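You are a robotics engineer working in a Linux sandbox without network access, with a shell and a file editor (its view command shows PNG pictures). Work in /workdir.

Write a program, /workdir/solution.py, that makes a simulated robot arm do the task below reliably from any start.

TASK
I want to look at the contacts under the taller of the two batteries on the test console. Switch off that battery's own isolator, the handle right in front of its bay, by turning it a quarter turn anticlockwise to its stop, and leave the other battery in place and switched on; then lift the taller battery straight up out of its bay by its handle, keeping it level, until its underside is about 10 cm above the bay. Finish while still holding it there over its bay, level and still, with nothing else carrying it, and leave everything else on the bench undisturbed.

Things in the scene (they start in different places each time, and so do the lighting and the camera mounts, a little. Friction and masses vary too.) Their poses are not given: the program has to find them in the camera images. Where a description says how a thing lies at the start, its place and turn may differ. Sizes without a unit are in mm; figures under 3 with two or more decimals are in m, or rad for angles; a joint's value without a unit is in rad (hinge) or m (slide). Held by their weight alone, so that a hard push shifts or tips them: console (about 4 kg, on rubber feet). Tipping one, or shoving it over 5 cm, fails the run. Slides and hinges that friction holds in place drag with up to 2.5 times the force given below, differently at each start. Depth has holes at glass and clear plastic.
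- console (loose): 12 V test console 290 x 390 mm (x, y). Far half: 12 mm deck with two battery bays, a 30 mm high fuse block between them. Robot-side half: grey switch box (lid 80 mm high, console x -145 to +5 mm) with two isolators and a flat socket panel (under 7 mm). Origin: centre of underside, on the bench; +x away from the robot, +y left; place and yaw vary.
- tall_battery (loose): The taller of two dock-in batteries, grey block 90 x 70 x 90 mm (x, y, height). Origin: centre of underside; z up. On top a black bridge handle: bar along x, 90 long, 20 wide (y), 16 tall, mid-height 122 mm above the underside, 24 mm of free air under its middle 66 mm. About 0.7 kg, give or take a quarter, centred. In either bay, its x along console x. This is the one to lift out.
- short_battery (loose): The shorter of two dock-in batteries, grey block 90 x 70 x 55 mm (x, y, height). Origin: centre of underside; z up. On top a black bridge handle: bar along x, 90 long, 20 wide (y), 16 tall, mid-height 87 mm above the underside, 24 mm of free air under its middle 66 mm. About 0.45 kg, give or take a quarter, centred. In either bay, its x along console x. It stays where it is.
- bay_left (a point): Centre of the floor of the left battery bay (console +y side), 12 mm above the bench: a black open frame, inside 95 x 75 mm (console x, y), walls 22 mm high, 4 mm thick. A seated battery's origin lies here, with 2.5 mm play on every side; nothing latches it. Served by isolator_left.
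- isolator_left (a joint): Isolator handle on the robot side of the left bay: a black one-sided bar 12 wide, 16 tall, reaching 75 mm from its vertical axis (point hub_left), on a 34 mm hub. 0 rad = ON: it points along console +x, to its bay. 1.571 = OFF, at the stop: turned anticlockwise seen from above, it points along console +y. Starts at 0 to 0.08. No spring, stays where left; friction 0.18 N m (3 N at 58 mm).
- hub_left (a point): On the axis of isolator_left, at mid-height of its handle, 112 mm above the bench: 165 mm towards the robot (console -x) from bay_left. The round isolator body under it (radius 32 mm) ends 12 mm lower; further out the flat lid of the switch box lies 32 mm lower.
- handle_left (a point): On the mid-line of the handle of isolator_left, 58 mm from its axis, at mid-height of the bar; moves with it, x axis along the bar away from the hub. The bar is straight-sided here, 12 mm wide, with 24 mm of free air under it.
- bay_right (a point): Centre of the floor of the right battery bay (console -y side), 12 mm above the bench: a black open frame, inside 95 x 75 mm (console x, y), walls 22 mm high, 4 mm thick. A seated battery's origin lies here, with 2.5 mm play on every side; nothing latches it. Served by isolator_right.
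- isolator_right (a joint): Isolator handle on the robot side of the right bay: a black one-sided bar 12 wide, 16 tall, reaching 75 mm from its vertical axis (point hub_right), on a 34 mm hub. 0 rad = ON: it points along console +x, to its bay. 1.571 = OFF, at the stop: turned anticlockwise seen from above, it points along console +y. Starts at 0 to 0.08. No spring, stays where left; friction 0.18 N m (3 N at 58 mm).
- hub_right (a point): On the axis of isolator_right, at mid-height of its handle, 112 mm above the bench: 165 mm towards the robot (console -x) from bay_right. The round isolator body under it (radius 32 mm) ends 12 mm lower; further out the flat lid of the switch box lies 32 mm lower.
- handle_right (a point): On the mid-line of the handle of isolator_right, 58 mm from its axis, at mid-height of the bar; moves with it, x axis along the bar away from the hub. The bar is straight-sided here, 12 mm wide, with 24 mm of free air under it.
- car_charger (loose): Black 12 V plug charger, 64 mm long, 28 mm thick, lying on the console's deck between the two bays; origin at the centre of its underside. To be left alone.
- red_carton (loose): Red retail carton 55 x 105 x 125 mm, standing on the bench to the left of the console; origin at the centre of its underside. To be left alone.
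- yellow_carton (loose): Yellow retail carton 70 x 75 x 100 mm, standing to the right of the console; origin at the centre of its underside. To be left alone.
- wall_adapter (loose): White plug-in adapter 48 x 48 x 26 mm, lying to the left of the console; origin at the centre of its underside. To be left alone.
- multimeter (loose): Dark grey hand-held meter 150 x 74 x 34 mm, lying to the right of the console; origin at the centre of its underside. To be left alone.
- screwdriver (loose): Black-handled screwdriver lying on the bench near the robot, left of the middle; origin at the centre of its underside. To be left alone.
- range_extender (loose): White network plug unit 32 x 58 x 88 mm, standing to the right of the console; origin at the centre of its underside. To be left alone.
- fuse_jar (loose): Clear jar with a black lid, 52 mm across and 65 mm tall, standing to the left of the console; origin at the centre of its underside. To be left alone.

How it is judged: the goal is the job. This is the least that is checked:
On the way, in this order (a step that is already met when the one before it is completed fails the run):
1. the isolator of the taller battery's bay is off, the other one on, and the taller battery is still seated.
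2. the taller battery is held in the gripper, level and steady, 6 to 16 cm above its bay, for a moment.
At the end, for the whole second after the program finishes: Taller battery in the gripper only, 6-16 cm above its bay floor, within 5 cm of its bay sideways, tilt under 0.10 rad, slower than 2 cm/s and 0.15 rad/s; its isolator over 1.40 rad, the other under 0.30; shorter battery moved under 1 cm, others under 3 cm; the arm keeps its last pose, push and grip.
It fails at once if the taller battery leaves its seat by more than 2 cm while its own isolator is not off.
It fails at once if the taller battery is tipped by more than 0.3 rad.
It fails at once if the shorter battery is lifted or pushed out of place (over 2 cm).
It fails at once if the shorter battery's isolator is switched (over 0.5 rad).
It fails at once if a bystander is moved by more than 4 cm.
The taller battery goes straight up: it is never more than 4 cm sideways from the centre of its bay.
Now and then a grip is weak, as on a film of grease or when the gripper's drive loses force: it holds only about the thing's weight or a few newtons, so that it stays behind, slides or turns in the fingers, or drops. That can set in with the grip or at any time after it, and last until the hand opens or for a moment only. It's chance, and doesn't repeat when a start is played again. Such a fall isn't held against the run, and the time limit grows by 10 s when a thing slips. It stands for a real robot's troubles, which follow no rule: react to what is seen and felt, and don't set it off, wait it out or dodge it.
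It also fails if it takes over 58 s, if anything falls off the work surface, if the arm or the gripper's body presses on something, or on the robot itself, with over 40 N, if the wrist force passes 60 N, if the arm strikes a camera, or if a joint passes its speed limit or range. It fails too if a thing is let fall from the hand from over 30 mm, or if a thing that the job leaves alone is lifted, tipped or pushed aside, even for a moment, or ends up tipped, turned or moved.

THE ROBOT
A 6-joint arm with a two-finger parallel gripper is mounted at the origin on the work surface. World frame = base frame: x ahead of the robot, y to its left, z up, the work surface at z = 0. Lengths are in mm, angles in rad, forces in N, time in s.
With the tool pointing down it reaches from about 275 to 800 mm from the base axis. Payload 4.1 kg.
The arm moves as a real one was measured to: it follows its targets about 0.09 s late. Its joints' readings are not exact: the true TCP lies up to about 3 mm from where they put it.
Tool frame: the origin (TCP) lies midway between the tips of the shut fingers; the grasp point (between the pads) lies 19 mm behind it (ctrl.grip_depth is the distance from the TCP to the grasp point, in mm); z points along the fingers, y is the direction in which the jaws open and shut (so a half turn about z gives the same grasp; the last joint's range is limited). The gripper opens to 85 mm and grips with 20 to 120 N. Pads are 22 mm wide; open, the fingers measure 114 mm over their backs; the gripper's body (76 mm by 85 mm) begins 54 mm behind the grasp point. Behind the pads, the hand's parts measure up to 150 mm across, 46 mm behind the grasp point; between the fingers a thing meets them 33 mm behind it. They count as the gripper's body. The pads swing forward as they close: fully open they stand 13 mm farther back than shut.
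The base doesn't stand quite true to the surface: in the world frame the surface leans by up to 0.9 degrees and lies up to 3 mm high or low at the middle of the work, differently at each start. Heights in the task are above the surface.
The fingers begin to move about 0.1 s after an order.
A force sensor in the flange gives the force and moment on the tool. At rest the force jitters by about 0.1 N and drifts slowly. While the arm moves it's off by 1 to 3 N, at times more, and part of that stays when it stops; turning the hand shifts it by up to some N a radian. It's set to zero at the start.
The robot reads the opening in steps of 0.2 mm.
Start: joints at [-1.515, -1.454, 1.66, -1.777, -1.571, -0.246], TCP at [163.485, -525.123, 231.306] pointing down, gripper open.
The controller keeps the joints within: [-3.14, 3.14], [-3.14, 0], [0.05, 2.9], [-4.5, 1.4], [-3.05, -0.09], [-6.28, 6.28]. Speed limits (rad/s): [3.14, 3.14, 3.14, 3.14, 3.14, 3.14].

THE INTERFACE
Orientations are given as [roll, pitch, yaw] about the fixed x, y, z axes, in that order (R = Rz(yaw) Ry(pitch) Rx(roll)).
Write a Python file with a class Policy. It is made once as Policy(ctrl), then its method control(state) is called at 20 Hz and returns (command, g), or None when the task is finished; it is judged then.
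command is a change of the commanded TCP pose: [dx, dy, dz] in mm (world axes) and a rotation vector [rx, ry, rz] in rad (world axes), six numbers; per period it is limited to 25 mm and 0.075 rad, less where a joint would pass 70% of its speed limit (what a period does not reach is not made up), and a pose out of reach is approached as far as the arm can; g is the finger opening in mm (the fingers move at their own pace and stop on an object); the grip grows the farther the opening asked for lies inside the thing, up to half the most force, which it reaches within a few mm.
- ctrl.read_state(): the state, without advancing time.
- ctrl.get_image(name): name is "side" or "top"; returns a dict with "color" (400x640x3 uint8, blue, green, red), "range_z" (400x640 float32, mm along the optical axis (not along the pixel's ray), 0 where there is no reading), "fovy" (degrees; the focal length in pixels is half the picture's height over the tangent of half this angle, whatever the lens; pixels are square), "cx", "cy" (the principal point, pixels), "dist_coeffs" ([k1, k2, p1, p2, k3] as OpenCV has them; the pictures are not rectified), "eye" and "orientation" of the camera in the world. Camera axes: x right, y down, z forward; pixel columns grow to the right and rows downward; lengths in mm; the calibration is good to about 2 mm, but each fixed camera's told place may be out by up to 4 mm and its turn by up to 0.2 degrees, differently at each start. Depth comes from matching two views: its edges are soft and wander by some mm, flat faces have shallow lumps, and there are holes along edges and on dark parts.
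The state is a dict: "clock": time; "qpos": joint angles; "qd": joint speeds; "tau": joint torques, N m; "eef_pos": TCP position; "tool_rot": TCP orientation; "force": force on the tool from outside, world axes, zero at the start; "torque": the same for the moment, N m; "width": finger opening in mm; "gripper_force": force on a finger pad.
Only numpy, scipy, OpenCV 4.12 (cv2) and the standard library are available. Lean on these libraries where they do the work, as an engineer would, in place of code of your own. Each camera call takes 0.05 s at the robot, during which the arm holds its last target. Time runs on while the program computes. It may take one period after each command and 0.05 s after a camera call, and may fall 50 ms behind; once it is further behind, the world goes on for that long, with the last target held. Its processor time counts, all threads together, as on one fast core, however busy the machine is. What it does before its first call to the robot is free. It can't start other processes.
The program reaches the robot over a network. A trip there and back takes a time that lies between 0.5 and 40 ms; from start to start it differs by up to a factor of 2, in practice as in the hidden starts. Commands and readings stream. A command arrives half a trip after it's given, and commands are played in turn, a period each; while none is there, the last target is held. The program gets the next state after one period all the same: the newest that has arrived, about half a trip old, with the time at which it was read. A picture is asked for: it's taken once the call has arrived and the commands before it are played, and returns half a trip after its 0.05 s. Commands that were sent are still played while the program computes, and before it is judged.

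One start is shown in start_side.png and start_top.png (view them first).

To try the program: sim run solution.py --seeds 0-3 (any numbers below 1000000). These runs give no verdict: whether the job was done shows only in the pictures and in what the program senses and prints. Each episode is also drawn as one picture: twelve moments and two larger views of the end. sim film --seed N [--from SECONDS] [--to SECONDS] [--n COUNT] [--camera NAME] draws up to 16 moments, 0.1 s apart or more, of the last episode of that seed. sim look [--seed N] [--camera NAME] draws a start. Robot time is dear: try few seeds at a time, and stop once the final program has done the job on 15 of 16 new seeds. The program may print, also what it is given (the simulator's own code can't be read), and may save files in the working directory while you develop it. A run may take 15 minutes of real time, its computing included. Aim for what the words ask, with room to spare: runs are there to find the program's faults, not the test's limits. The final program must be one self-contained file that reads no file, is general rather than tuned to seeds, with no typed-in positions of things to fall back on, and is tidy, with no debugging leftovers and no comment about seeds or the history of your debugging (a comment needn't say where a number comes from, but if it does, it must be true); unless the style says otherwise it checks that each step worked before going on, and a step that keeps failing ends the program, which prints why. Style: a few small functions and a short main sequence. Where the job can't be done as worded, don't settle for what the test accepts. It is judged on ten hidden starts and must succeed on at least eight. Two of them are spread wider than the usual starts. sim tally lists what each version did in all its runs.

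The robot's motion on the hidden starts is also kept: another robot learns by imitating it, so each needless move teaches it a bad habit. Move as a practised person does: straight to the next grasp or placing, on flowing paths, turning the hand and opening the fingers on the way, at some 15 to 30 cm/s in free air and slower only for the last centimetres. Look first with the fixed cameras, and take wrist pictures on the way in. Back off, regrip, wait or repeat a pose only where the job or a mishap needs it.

View /workdir/start_side.png

View /workdir/start_top.png

```bash
cd /workdir; ls -la; sim --help; sim run --help; sim look --help; sim film --help; python3 -c "import matplotlib; print(matplotlib.__version__)"; nproc
```

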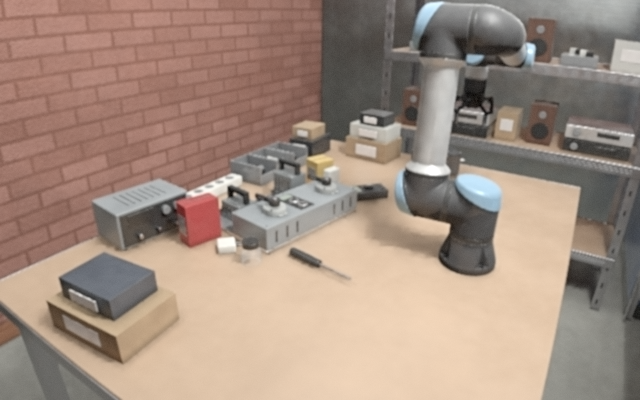

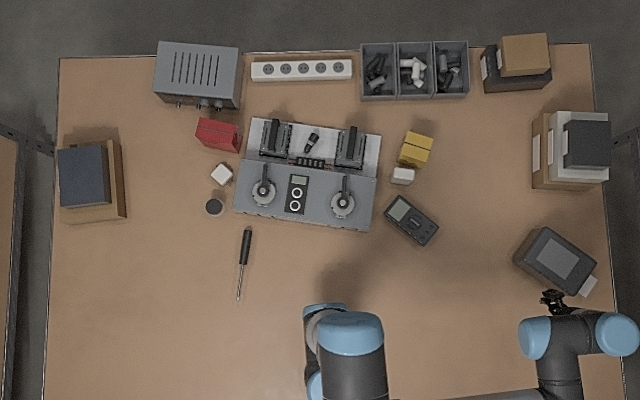

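```text
total 680
drwxr-xr-x  3 agent agent   4096 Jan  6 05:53 .
drwxr-xr-x 23 root  root    4096 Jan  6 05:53 ..
drwxr-xr-x  2 agent agent   4096 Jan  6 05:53 pics
-rw-r--r--  1 agent agent 313969 Jan  1  1970 start_side.png
-rw-r--r--  1 agent agent 364634 Jan  1  1970 start_top.png
usage: sim [-h] {run,look,film,tally} ...

positional arguments:
  {run,look,film,tally}

options:
  -h, --help            show this help message and exit
usage: sim run [-h] [--seeds SEEDS] [--film] program

positional arguments:
  program

options:
  -h, --help     show this help message and exit
  --seeds SEEDS
  --film
usage: sim look [-h] [--seed SEED] [--camera CAMERA]

options:
  -h, --help       show this help message and exit
  --seed SEED
  --camera CAMERA
usage: sim film [-h] [--seed SEED] [--from START] [--to STOP] [--n N]
                [--camera CAMERA]

options:
  -h, --help       show this help message and exit
  --seed SEED
  --from START
  --to STOP
  --n N
  --camera CAMERA
4
Traceback (most recent call last):
  File "<string>", line 1, in <module>
    import matplotlib; print(matplotlib.__version__)
    ^^^^^^^^^^^^^^^^^
ModuleNotFoundError: No module named 'matplotlib'
```

```bash
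cd /workdir; mkdir -p data; cat > grab.py <<'E'
import pickle, time, os, glob
class Policy:
    def __init__(s, ctrl):
        s.c=ctrl
    def control(s, st):
        d={n:s.c.get_image(n) for n in ("top","side")}
        d['top2']=s.c.get_image('top')
        d['st']=st
        k=len(glob.glob('/workdir/data/g*.pkl'))
        pickle.dump(d,open('/workdir/data/g%d_%d.pkl'%(k,os.getpid()),'wb'))
        print(k, st, s.c.grip_depth, [a for a in dir(s.c) if a[0]!='_'])
        for n in ("top","side"): print({a:b for a,b in d[n].items() if a not in('color','range_z')})
        return None
E
sim run grab.py --seeds 0-7; ls data pics
```

```text
seed 0: ran (1.49 s)
  peaks (forces smoothed over 0.04 s; joint_speed as a share of its limit): {'wrist_N': 0.02, 'joint_speed': 0.0}
  printed:
    2 {'clock': 0.0, 'qpos': array([-1.51512 , -1.453512,  1.660032, -1.777296, -1.5708  , -0.246132]), 'qd': array([ 0.00102567, -0.00056986, -0.00199449, -0.00046559, -0.0017392 ,
            0.00026508]), 'tau': array([-1.28486795e-01, -2.76047486e+01, -2.27119164e+01, -2.53082807e+00,
           -3.77411923e-03,  2.00343628e-03]), 'eef_pos': array([ 163.47356421, -525.113023  ,  231.29665076]), 'tool_rot': array([-3.14159126e+00,  2.06091810e-05, -1.26898800e+00]), 'force': array([0., 0., 0.]), 'torque': array([-7.81701398e-05, -1.09987884e-03,  6.65328149e-04]), 'gripper_force': 0.0, 'width': 85.34} 18.700000000000003 ['MotionError', 'get_image', 'grip_depth', 'read_state']
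    {'fovy': 40.72726206080879, 'cx': 320.7974718014727, 'cy': 196.4002722444473, 'dist_coeffs': array([0.0415543, 0.       , 0.       , 0.       , 0.       ]), 'eye': array([ 255.60384821,   -3.94597972, 1551.98311237]), 'orientation': array([-2.98817368,  0.00732137, -1.55840258])}
    {'fovy': 48.58032745067487, 'cx': 314.9991501985052, 'cy': 195.77500153270358, 'dist_coeffs': array([-0.11778966,  0.        ,  0.        ,  0.        ,  0.        ]), 'eye': array([-184.51948428, 1047.52933469,  629.90713805]), 'orientation': array([-1.98117625,  0.01067846, -2.57332506])}
seed 1: ran (1.52 s)
  peaks (forces smoothed over 0.04 s; joint_speed as a share of its limit): {'wrist_N': 0.02, 'joint_speed': 0.0}
  printed:
    3 {'clock': 0.0, 'qpos': array([-1.515096, -1.453488,  1.660008, -1.777308, -1.5708  , -0.246096]), 'qd': array([-2.26081195e-04,  5.13598171e-04, -1.42145810e-03, -8.64649802e-05,
            2.03163506e-03,  1.26499838e-03]), 'tau': array([ 3.64535435e-01, -2.79390753e+01, -2.26585681e+01, -2.51626797e+00,
            2.26304240e-02,  4.86507499e-03]), 'eef_pos': array([ 163.48691348, -525.12248942,  231.29665703]), 'tool_rot': array([ 3.14159112e+00,  8.97078027e-06, -1.26900000e+00]), 'force': array([0., 0., 0.]), 'torque': array([0.01274822, 0.00849832, 0.00480367]), 'gripper_force': 0.0, 'width': 85.34} 18.700000000000003 ['MotionError', 'get_image', 'grip_depth', 'read_state']
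    {'fovy': 40.72726206080879, 'cx': 320.7974718014727, 'cy': 196.4002722444473, 'dist_coeffs': array([0.0415543, 0.       , 0.       , 0.       , 0.       ]), 'eye': array([ 276.08443602,   30.19234229, 1535.38119536]), 'orientation': array([-2.99661635, -0.02212314, -1.55641462])}
    {'fovy': 48.58032745067487, 'cx': 314.9991501985052, 'cy': 195.77500153270358, 'dist_coeffs': array([-0.11778966,  0.        ,  0.        ,  0.        ,  0.        ]), 'eye': array([-160.59254788, 1050.9007348 ,  621.06211782]), 'orientation': array([-1.97416318, -0.00778078, -2.59148328])}
seed 2: ran (1.5 s)
  peaks (forces smoothed over 0.04 s; joint_speed as a share of its limit): {'wrist_N': 0.03, 'joint_speed': 0.0}
  printed:
    1 {'clock': 0.0, 'qpos': array([-1.515072, -1.453488,  1.66002 , -1.777296, -1.570812, -0.246072]), 'qd': array([-0.00021133, -0.00057343,  0.00120693,  0.00059344,  0.00198269,
           -0.00132825]), 'tau': array([-2.43327931e-01, -2.75407193e+01, -2.27236608e+01, -2.53407485e+00,
           -8.10396563e-03, -3.72442133e-03]), 'eef_pos': array([ 163.49582148, -525.11123373,  231.28965316]), 'tool_rot': array([ 3.14158533e+00,  3.51709395e-05, -1.26900000e+00]), 'force': array([0., 0., 0.]), 'torque': array([-0.0001957 ,  0.00185204,  0.00139661]), 'gripper_force': 0.0, 'width': 85.34} 18.700000000000003 ['MotionError', 'get_image', 'grip_depth', 'read_state']
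    {'fovy': 40.72726206080879, 'cx': 320.7974718014727, 'cy': 196.4002722444473, 'dist_coeffs': array([0.0415543, 0.       , 0.       , 0.       , 0.       ]), 'eye': array([ 249.04480489,  -14.70677393, 1530.40175355]), 'orientation': array([-2.98659725,  0.03391275, -1.56808655])}
    {'fovy': 48.58032745067487, 'cx': 314.9991501985052, 'cy': 195.77500153270358, 'dist_coeffs': array([-0.11778966,  0.        ,  0.        ,  0.        ,  0.        ]), 'eye': array([-185.46807981, 1053.55865673,  630.24661457]), 'orientation': array([-1.96892077, -0.01002473, -2.56385537])}
seed 3: ran (1.49 s)
  peaks (forces smoothed over 0.04 s; joint_speed as a share of its limit): {'wrist_N': 0.02, 'joint_speed': 0.0}
  printed:
    0 {'clock': 0.0, 'qpos': array([-1.515096, -1.453488,  1.659996, -1.777296, -1.570776, -0.246096]), 'qd': array([-0.00036139,  0.00111535,  0.00037689,  0.00073364,  0.00020086,
           -0.00101908]), 'tau': array([-4.70112954e-01, -2.78097011e+01, -2.26829263e+01, -2.51711599e+00,
           -2.51101403e-02, -7.28186479e-04]), 'eef_pos': array([ 163.4935186 , -525.12308718,  231.30126113]), 'tool_rot': array([-3.14157091e+00,  3.12391349e-06, -1.26900000e+00]), 'force': array([0., 0., 0.]), 'torque': array([-0.01003597,  0.00157191,  0.00765067]), 'gripper_force': 0.0, 'width': 85.34} 18.700000000000003 ['MotionError', 'get_image', 'grip_depth', 'read_state']
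    {'fovy': 40.72726206080879, 'cx': 320.7974718014727, 'cy': 196.4002722444473, 'dist_coeffs': array([0.0415543, 0.       , 0.       , 0.       , 0.       ]), 'eye': array([ 258.96879526,   -9.1573063 , 1559.55359184]), 'orientation': array([-3.00508326,  0.0073063 , -1.55594688])}
    {'fovy': 48.58032745067487, 'cx': 314.9991501985052, 'cy': 195.77500153270358, 'dist_coeffs': array([-0.11778966,  0.        ,  0.        ,  0.        ,  0.        ]), 'eye': array([-176.24808775, 1058.72422371,  602.66579434]), 'orientation': array([-1.97634514e+00,  1.88899337e-03, -2.57635803e+00])}
seed 4: ran (1.49 s)
  peaks (forces smoothed over 0.04 s; joint_speed as a share of its limit): {'wrist_N': 0.02, 'joint_speed': 0.0}
  printed:
    4 {'clock': 0.0, 'qpos': array([-1.515096, -1.453488,  1.660008, -1.777284, -1.570788, -0.246096]), 'qd': array([-0.00059973,  0.00021258, -0.00079741, -0.00102861, -0.00162992,
            0.00060526]), 'tau': array([ 2.97220989e-01, -2.80272961e+01, -2.26516268e+01, -2.51184096e+00,
            7.02695107e-03, -2.86226638e-03]), 'eef_pos': array([ 163.48982389, -525.1157553 ,  231.29425717]), 'tool_rot': array([-3.14157670e+00,  2.93242485e-05, -1.26900000e+00]), 'force': array([0., 0., 0.]), 'torque': array([ 0.0017803 , -0.00332976,  0.01558163]), 'gripper_force': 0.0, 'width': 85.34} 18.700000000000003 ['MotionError', 'get_image', 'grip_depth', 'read_state']
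    {'fovy': 40.72726206080879, 'cx': 320.7974718014727, 'cy': 196.4002722444473, 'dist_coeffs': array([0.0415543, 0.       , 0.       , 0.       , 0.       ]), 'eye': array([ 287.05798167,    4.17475341, 1562.29816524]), 'orientation': array([-2.99684544e+00,  1.21246173e-03, -1.59659358e+00])}
    {'fovy': 48.58032745067487, 'cx': 314.9991501985052, 'cy': 195.77500153270358, 'dist_coeffs': array([-0.11778966,  0.        ,  0.        ,  0.        ,  0.        ]), 'eye': array([-186.20646215, 1064.19357869,  618.1881146 ]), 'orientation': array([-1.97516974,  0.00556734, -2.56600371])}
seed 5: ran (1.54 s, 0.05 s of it while the program computed)
  peaks (forces smoothed over 0.04 s; joint_speed as a share of its limit): {'wrist_N': 0.01, 'joint_speed': 0.0}
  printed:
    6 {'clock': 0.0, 'qpos': array([-1.515084, -1.453512,  1.660008, -1.77732 , -1.570788, -0.24612 ]), 'qd': array([ 7.16754444e-04,  1.70023877e-03, -8.03955109e-04, -1.02072151e-03,
            6.17265397e-04,  2.51491536e-05]), 'tau': array([-2.08923788e-01, -2.74515581e+01, -2.27444980e+01, -2.53393764e+00,
           -9.77509375e-03,  2.42767088e-03]), 'eef_pos': array([ 163.49658205, -525.1219838 ,  231.31065892]), 'tool_rot': array([-3.14159132e+00, -2.88680376e-05, -1.26896400e+00]), 'force': array([0., 0., 0.]), 'torque': array([-0.01499562, -0.00527413, -0.00127934]), 'gripper_force': 0.0, 'width': 85.34} 18.700000000000003 ['MotionError', 'get_image', 'grip_depth', 'read_state']
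    {'fovy': 40.72726206080879, 'cx': 320.7974718014727, 'cy': 196.4002722444473, 'dist_coeffs': array([0.0415543, 0.       , 0.       , 0.       , 0.       ]), 'eye': array([ 260.26987441,  -11.52277601, 1563.55766738]), 'orientation': array([-2.99568584,  0.00843266, -1.57633795])}
    {'fovy': 48.58032745067487, 'cx': 314.9991501985052, 'cy': 195.77500153270358, 'dist_coeffs': array([-0.11778966,  0.        ,  0.        ,  0.        ,  0.        ]), 'eye': array([-177.03376006, 1041.93213087,  643.77461533]), 'orientation': array([-1.9902849 ,  0.02325445, -2.58721629])}
seed 6: ran (1.49 s)
  peaks (forces smoothed over 0.04 s; joint_speed as a share of its limit): {'wrist_N': 0.02, 'joint_speed': 0.0}
  printed:
    7 {'clock': 0.0, 'qpos': array([-1.51512 , -1.453512,  1.660008, -1.777308, -1.570824, -0.246084]), 'qd': array([-0.00101119,  0.00137093, -0.00034808, -0.00027093, -0.00088654,
            0.00073156]), 'tau': array([ 2.50495114e-01, -2.78198445e+01, -2.26825100e+01, -2.51577705e+00,
            1.89860511e-02,  2.40107060e-03]), 'eef_pos': array([ 163.46766783, -525.12514136,  231.30945895]), 'tool_rot': array([ 3.14156200e+00, -8.45962245e-06, -1.26903600e+00]), 'force': array([0., 0., 0.]), 'torque': array([ 0.00185476, -0.01003531,  0.00691971]), 'gripper_force': 0.0, 'width': 85.34} 18.700000000000003 ['MotionError', 'get_image', 'grip_depth', 'read_state']
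    {'fovy': 40.72726206080879, 'cx': 320.7974718014727, 'cy': 196.4002722444473, 'dist_coeffs': array([0.0415543, 0.       , 0.       , 0.       , 0.       ]), 'eye': array([ 268.89900451,    9.03886859, 1534.65032778]), 'orientation': array([-2.98365704, -0.0082939 , -1.55315322])}
    {'fovy': 48.58032745067487, 'cx': 314.9991501985052, 'cy': 195.77500153270358, 'dist_coeffs': array([-0.11778966,  0.        ,  0.        ,  0.        ,  0.        ]), 'eye': array([-175.81569363, 1073.00331161,  615.63665722]), 'orientation': array([-1.97600172, -0.00520679, -2.57152597])}
seed 7: ran (1.52 s)
  peaks (forces smoothed over 0.04 s; joint_speed as a share of its limit): {'wrist_N': 0.03, 'joint_speed': 0.0}
  printed:
    5 {'clock': 0.0, 'qpos': array([-1.515108, -1.453488,  1.659996, -1.777332, -1.570788, -0.24612 ]), 'qd': array([-6.96852477e-04,  1.57928754e-04, -5.44934873e-05,  9.49655206e-05,
            1.04316415e-03, -1.29845367e-03]), 'tau': array([-3.93785502e-01, -2.74793735e+01, -2.27362640e+01, -2.52454204e+00,
           -1.94224825e-02, -7.22093948e-03]), 'eef_pos': array([ 163.48448922, -525.13505878,  231.30486118]), 'tool_rot': array([-3.14159132e+00, -2.88680376e-05, -1.26898800e+00]), 'force': array([0., 0., 0.]), 'torque': array([ 0.01182585, -0.00412199, -0.01091886]), 'gripper_force': 0.0, 'width': 85.34} 18.700000000000003 ['MotionError', 'get_image', 'grip_depth', 'read_state']
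    {'fovy': 40.72726206080879, 'cx': 320.7974718014727, 'cy': 196.4002722444473, 'dist_coeffs': array([0.0415543, 0.       , 0.       , 0.       , 0.       ]), 'eye': array([ 231.57079764,   -9.57061245, 1540.2755881 ]), 'orientation': array([-2.96727588,  0.02028101, -1.54205837])}
    {'fovy': 48.58032745067487, 'cx': 314.9991501985052, 'cy': 195.77500153270358, 'dist_coeffs': array([-0.11778966,  0.        ,  0.        ,  0.        ,  0.        ]), 'eye': array([-195.88402358, 1038.20709879,  620.18846847]), 'orientation': array([-1.98690289,  0.03901717, -2.57579543])}
8 run
data:
g0_872.pkl
g1_874.pkl
g2_870.pkl
g3_875.pkl
g4_1403.pkl
g5_1412.pkl
g6_1406.pkl
g7_1409.pkl

pics:
```

```bash
cd /workdir; cat > viz.py <<'E'
import pickle,glob,cv2,numpy as np
from scipy.spatial.transform import Rotation as R
def cloud(im):
    h,w=im['range_z'].shape; f=h/2/np.tan(np.radians(im['fovy'])/2)
    K=np.array([[f,0,im['cx']],[0,f,im['cy']],[0,0,1]])
    uv=np.stack(np.meshgrid(np.arange(w),np.arange(h)),-1).astype(np.float32).reshape(-1,1,2)
    n=cv2.undistortPoints(uv,K,im['dist_coeffs']).reshape(h,w,2)
    P=np.dstack([n,np.ones((h,w))])*im['range_z'][...,None]
    return P@R.from_euler('xyz',im['orientation']).as_matrix().T+im['eye']
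if __name__=='__main__':
  fs=sorted(glob.glob('data/g*.pkl'))
  for cam,(x0,y0,x1,y1) in (('top',(210,85,410,255)),('side',(190,120,390,290))):
    rows=[]
    for f in fs[:4]:
        im=pickle.load(open(f,'rb'))[cam]
        z=cloud(im)[...,2]
        c=cv2.applyColorMap(np.clip(z/150*255,0,255).astype(np.uint8),cv2.COLORMAP_TURBO); c[im['range_z']==0]=0
        rows.append(np.hstack([cv2.resize(im['color'][y0:y1,x0:x1],None,fx=4,fy=4,interpolation=cv2.INTER_CUBIC),cv2.resize(c[y0:y1,x0:x1],None,fx=4,fy=4,interpolation=0)]))
    cv2.imwrite(f'pics/{cam}a.png',np.vstack(rows[:2]));cv2.imwrite(f'pics/{cam}b.png',np.vstack(rows[2:]))
E
python3 viz.py
```

View /workdir/pics/topa.png

View /workdir/pics/topb.png

View /workdir/pics/sidea.png

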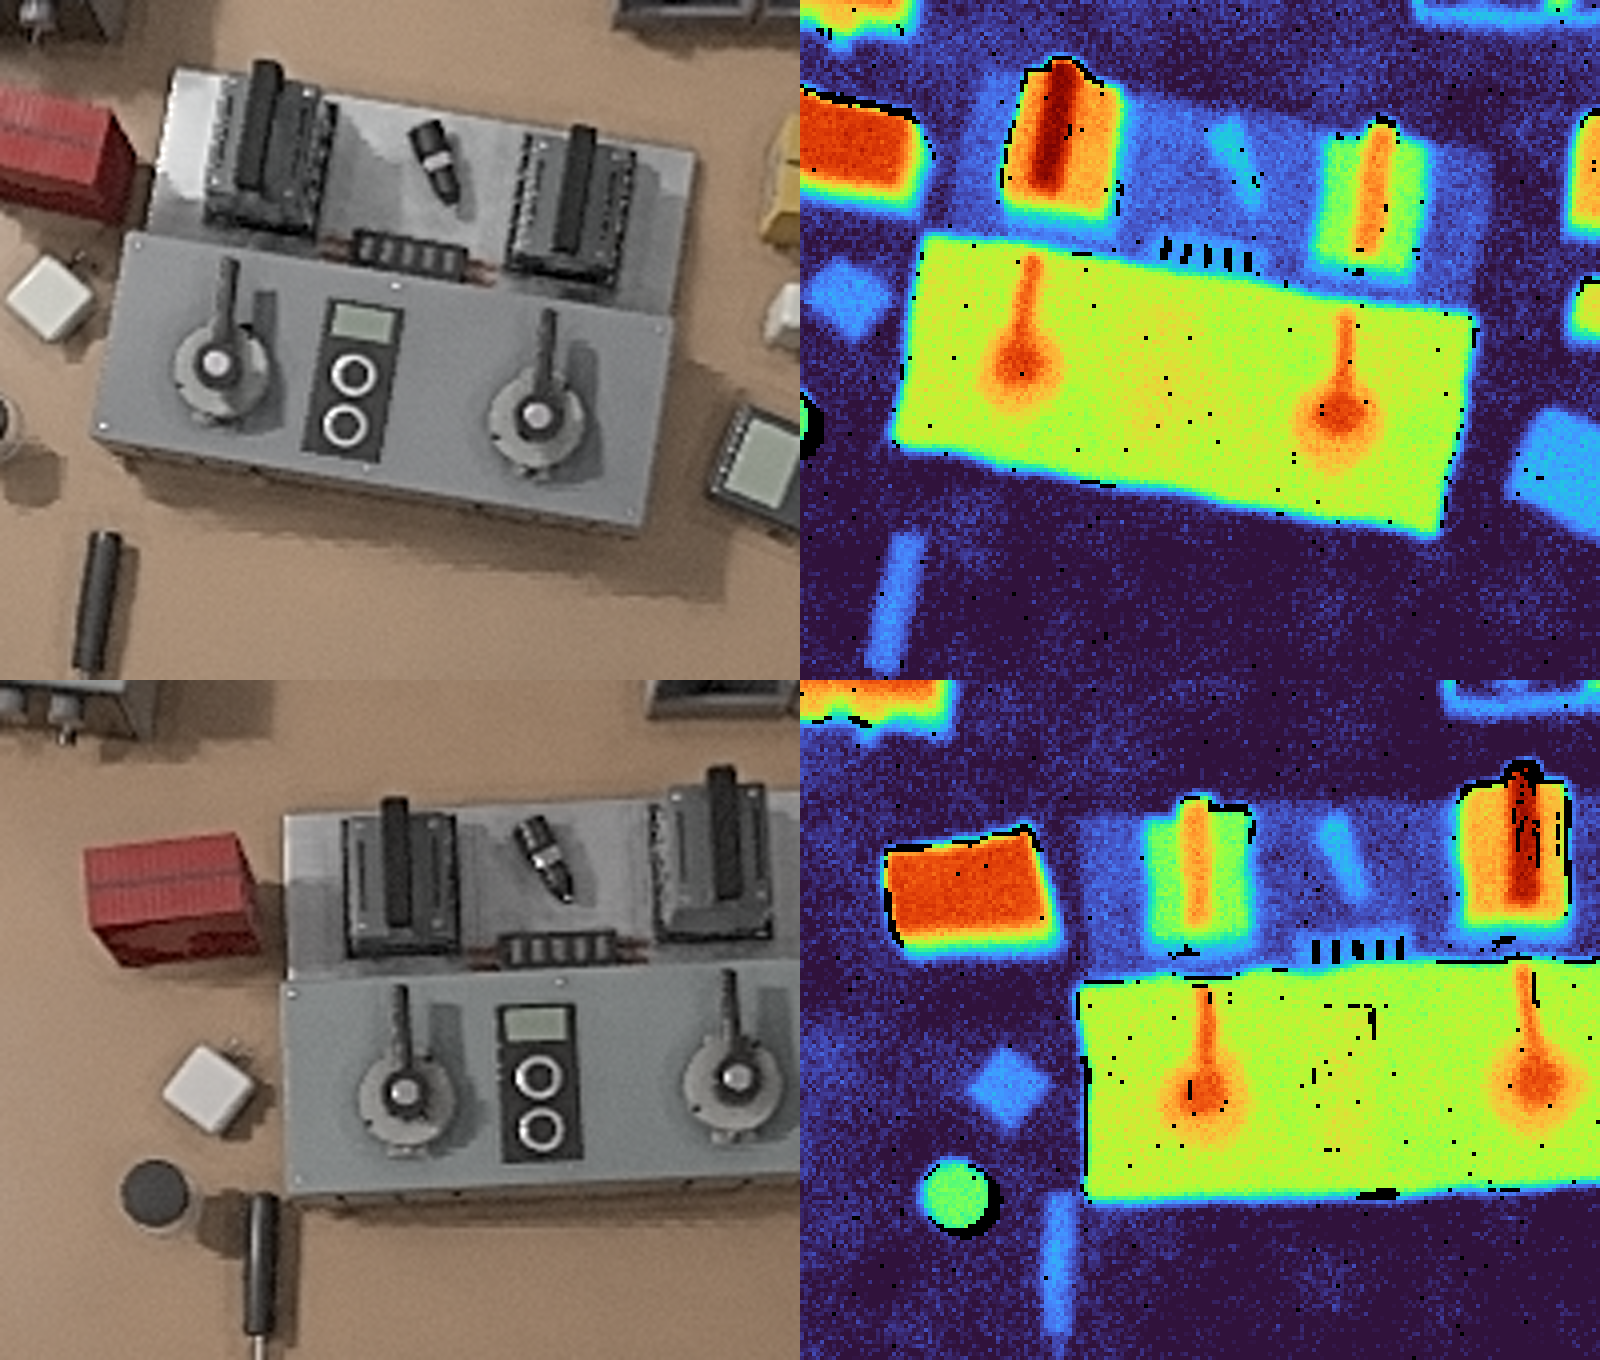

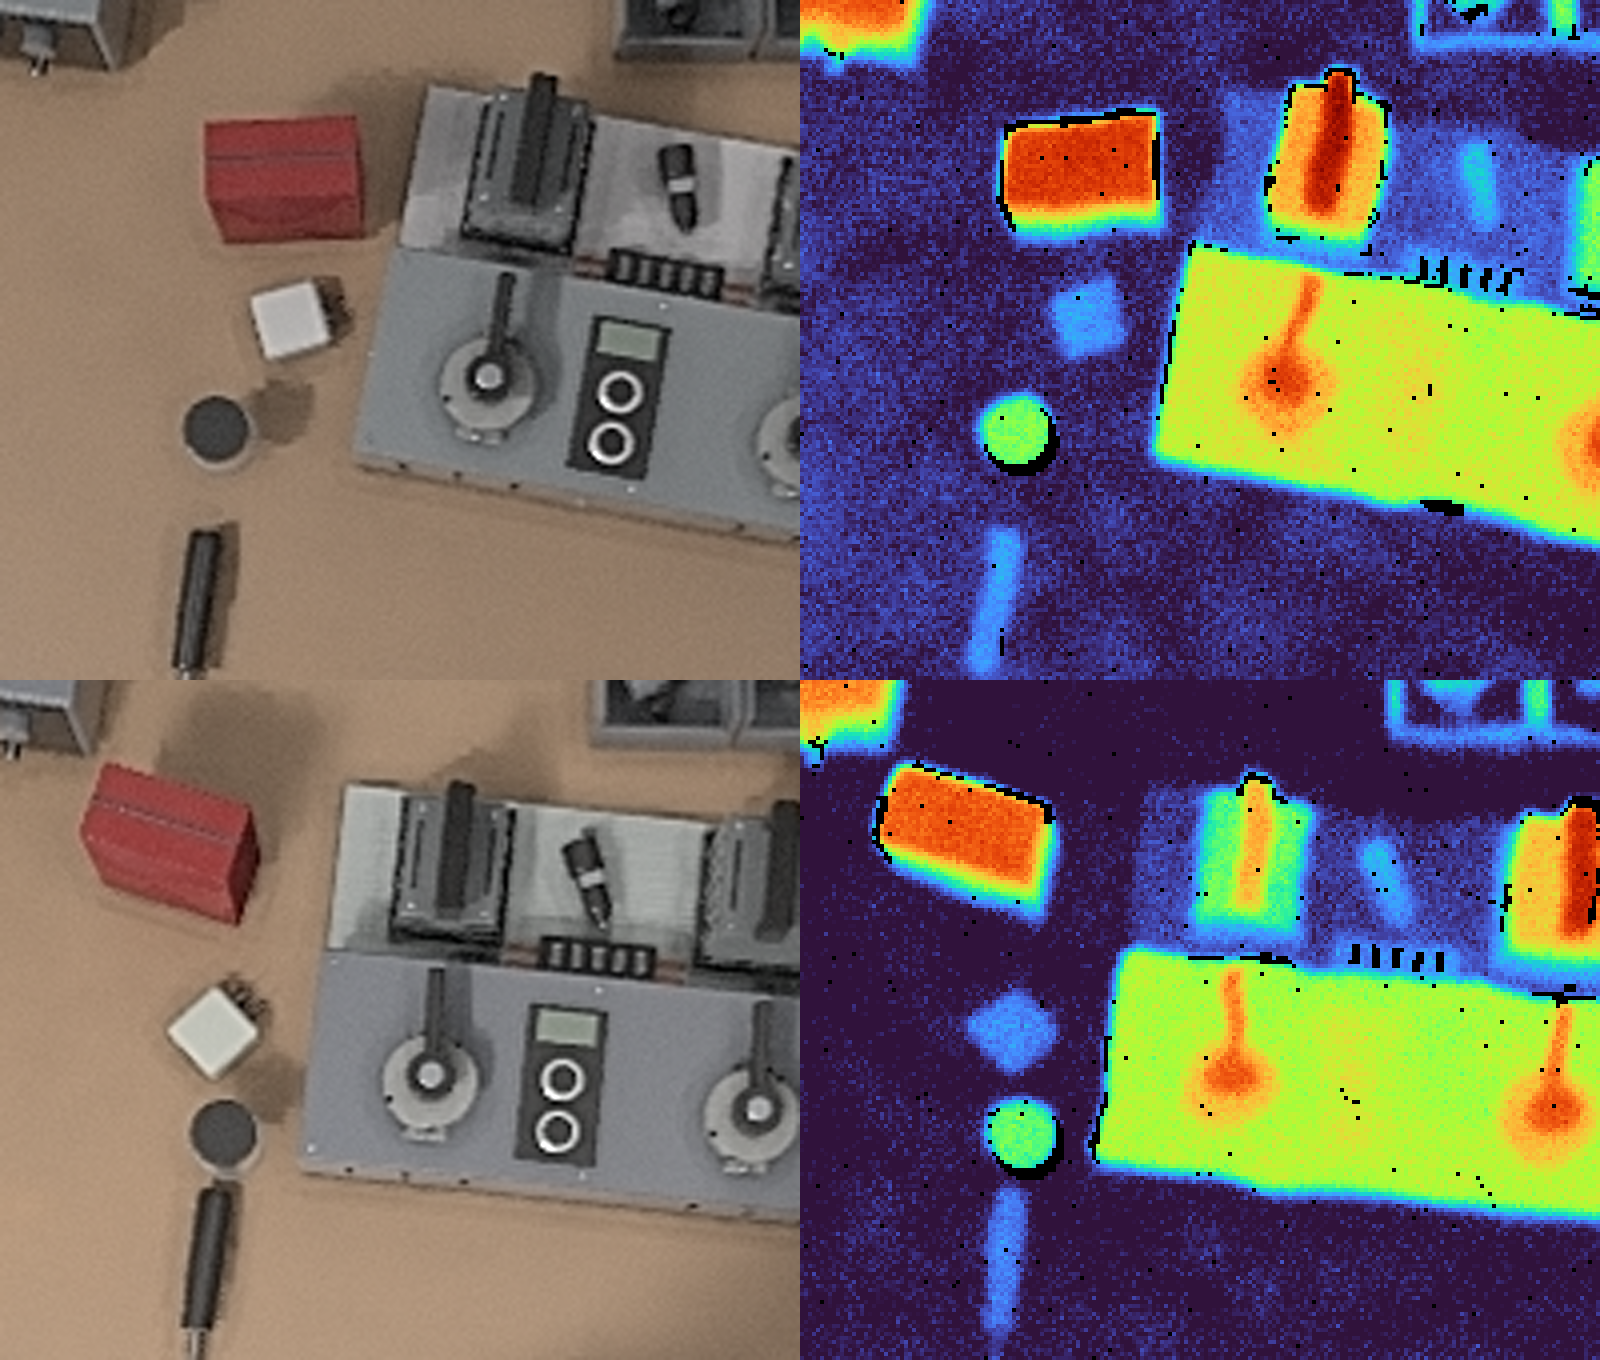

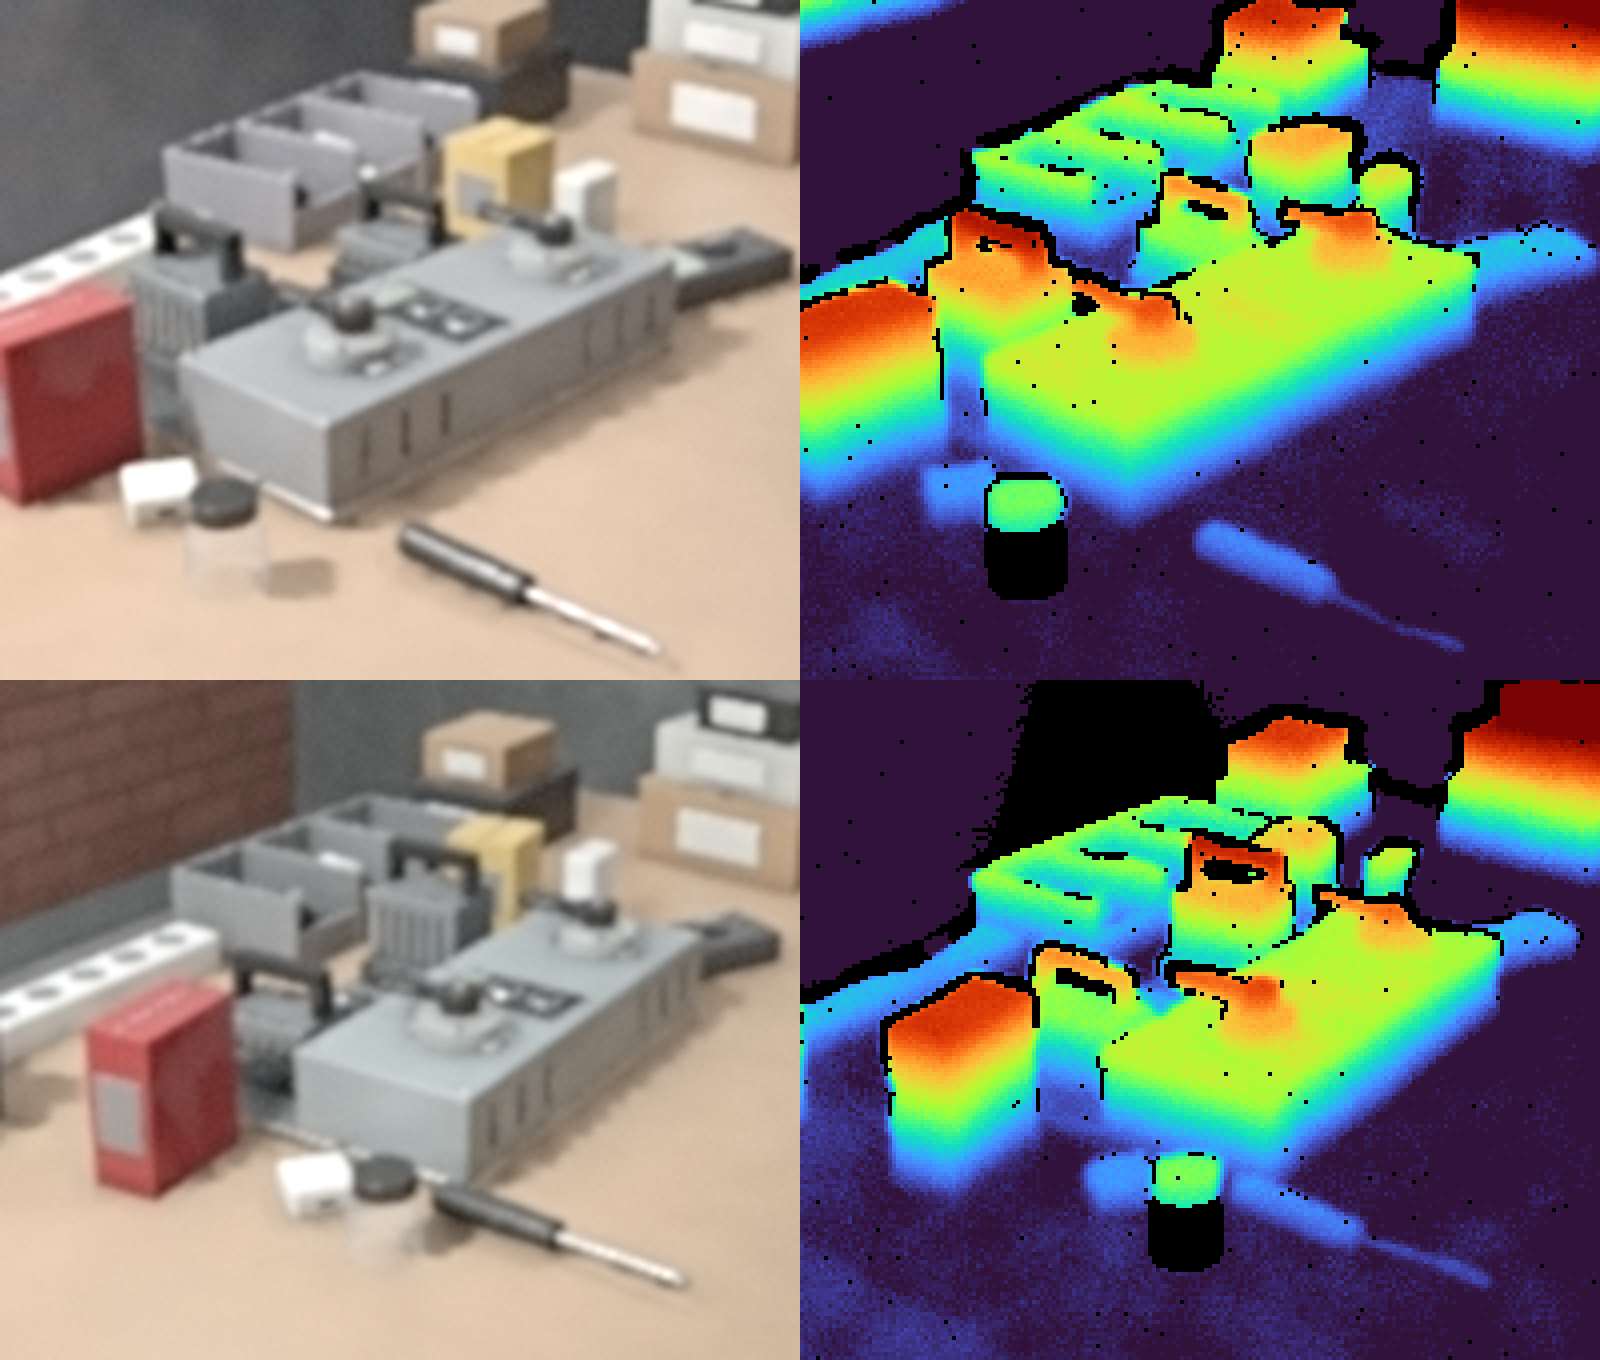

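```bash
cd /workdir; cat > ex.py <<'E'
from viz import *
from scipy import ndimage as ni
from scipy.optimize import least_squares
np.set_printoptions(precision=2,suppress=True,linewidth=160)
def plane(P):
    Q=P[(abs(P[...,2])<25)&(P[...,0]>150)&(P[...,0]<800)&(abs(P[...,1])<450)]
    A=np.c_[Q[:,:2],np.ones(len(Q))];k=np.ones(len(Q),bool)
    for t in(10,6,5,5):
        c=np.linalg.lstsq(A[k],Q[k,2],rcond=None)[0];k=abs(A@c-Q[:,2])<t
    return c
def proj(im,P):
    h=400;f=h/2/np.tan(np.radians(im['fovy'])/2)
    K=np.array([[f,0,im['cx']],[0,f,im['cy']],[0,0,1]])
    C=(P-im['eye'])@R.from_euler('xyz',im['orientation']).as_matrix()
    return cv2.projectPoints(C.reshape(-1,3),np.zeros(3),np.zeros(3),K,im['dist_coeffs'])[0].reshape(P.shape[:-1]+(2,)).astype(np.float32)
out=[]
for f in sorted(glob.glob('data/g*.pkl')):
    d=pickle.load(open(f,'rb'));im=d['top'];P=cloud(im);c=plane(P)
    S=cloud(d['side']);cs=plane(S)
    H=P[...,2]-P[...,:2]@c[:2]-c[2]
    m=(H>68)&(H<92)&(im['range_z']>0)
    m=cv2.morphologyEx(m.astype(np.uint8),cv2.MORPH_OPEN,np.ones((3,3)))
    l,n=ni.label(m);k=np.argmax(np.bincount(l.ravel())[1:])+1
    (cx,cy),(a,b),an=cv2.minAreaRect(P[l==k][:,:2].astype(np.float32))
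    if a>b:a,b,an=b,a,an+90
    an=np.radians((an+90)%180-90)
    ex=np.array([np.cos(an),np.sin(an)]);ey=np.array([-ex[1],ex[0]]);o=np.array([cx,cy])+70*ex
    print(f,o,round(an,3),np.array([a,b]),'plane',c[:2]*57.3,round(c@[550,0,1],1),'side',cs[:2]*57.3,round(cs@[550,0,1],1),'lid',np.median(H[l==k]).round(1))
    X,Y=np.meshgrid(np.arange(170,-170,-1.),np.arange(220,-220,-1.),indexing='ij')
    W=o+X[...,None]*ex+Y[...,None]*ey;W=np.dstack([W,W@c[:2]+c[2]+122]);uv=proj(im,W)
    out.append(cv2.remap(im['color'],uv,None,cv2.INTER_CUBIC))
    L=np.dstack([(P[...,:2]-o)@ex,(P[...,:2]-o)@ey,H])
    for s in(1,-1):
        q=L[(abs(L[...,0]+75)<40)&(abs(L[...,1]-s*110)<45)&(H>93)&(H<135)]
        b=L[(abs(L[...,0]-90)<60)&(abs(L[...,1]-s*110)<50)&(H>55)];t=np.percentile(b[:,2],92);b2=b[b[:,2]>t-12]
        print('   hub',q.mean(0),np.percentile(q[:,2],95).round(1),'bat',b2.mean(0),t.round(1))
    print('   noise',np.std((im['range_z']-d['top2']['range_z'])[(l==k)&(d['top2']['range_z']>0)]))
cv2.imwrite('pics/o.png',np.vstack([np.hstack(out[:4]),np.hstack(out[4:])]))
E
python3 ex.py
```

View /workdir/pics/o.png

```text
data/g0_872.pkl [578.65  39.47] -0.152 [151.84 388.77] plane [0.74 0.07] 2.1 side [ 0.89 -0.07] 2.5 lid 80.2
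   hub [-79.99 107.99 108.12] 125.4 bat [ 76.47 109.79 140.56] 142.8
   hub [ -82.1  -112.    107.64] 125.6 bat [  77.37 -110.96  103.73] 106.0
   noise 4.954125
data/g1_874.pkl [581.98 -45.35] 0.053 [156.27 389.06] plane [0.2  0.63] -0.0 side [0.26 0.53] 0.3 lid 80.3
   hub [-80.66 110.24 106.01] 122.2 bat [ 78.55 108.76 101.84] 104.3
   hub [ -83.81 -109.93  107.9 ] 125.0 bat [  69.05 -110.13  138.89] 140.1
   noise 5.1884017
data/g2_870.pkl [ 588.73 -144.38] -0.176 [152.28 391.22] plane [-0.09  0.44] 3.3 side [-0.11  0.44] -2.4 lid 80.7
   hub [-83.53 112.55 107.08] 123.7 bat [ 74.99 112.33 136.06] 138.3
   hub [ -82.61 -105.65  107.83] 123.6 bat [  77.09 -105.93  105.88] 108.6
   noise 5.178119
data/g3_875.pkl [ 590.97 -104.78] -0.095 [153.67 385.78] plane [-0.65  0.05] -1.4 side [-0.75 -0.15] -6.1 lid 79.7
   hub [-81.88 109.39 106.14] 121.6 bat [ 81.71 110.83 102.58] 105.5
   hub [ -81.54 -105.48  107.07] 123.3 bat [  78.72 -109.1   135.78] 137.6
   noise 4.9716606
data/g4_1403.pkl [542.59 -31.55] -0.162 [147.89 385.39] plane [-0.49 -0.15] -1.5 side [-0.48 -0.23] 0.8 lid 80.4
   hub [-81.33 108.76 107.59] 125.0 bat [ 75.21 107.88 104.05] 106.2
   hub [ -82.57 -109.74  107.7 ] 123.6 bat [  76.36 -110.42  140.06] 141.6
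   noise 5.1198196
data/g5_1412.pkl [556.06 106.13] -0.039 [151.52 386.14] plane [0.53 0.68] 6.3 side [0.47 0.56] 2.9 lid 80.4
   hub [-81.83 110.11 108.31] 125.2 bat [ 71.02 107.95 138.8 ] 141.0
   hub [ -81.23 -110.54  107.57] 125.0 bat [  75.68 -110.12  103.67] 105.6
   noise 4.868101
data/g6_1406.pkl [581.35  -0.56] -0.079 [153.29 392.35] plane [0.09 0.75] -3.1 side [0.16 0.74] -0.4 lid 80.3
   hub [-80.89 110.7  107.18] 125.0 bat [ 73.86 108.47 135.41] 137.1
   hub [ -83.49 -108.74  107.8 ] 124.8 bat [  75.53 -109.45  102.37] 104.7
   noise 5.0738416
data/g7_1409.pkl [584.07 -11.13] -0.102 [154.6  386.61] plane [-0.43  0.05] -0.7 side [-0.4   0.02] 7.6 lid 81.0
   hub [-80.38 109.46 108.09] 124.5 bat [ 74.99 109.36 103.87] 106.4
   hub [ -82.62 -109.58  109.05] 128.1 bat [  76.79 -106.46  137.13] 139.1
   noise 5.1460576
```

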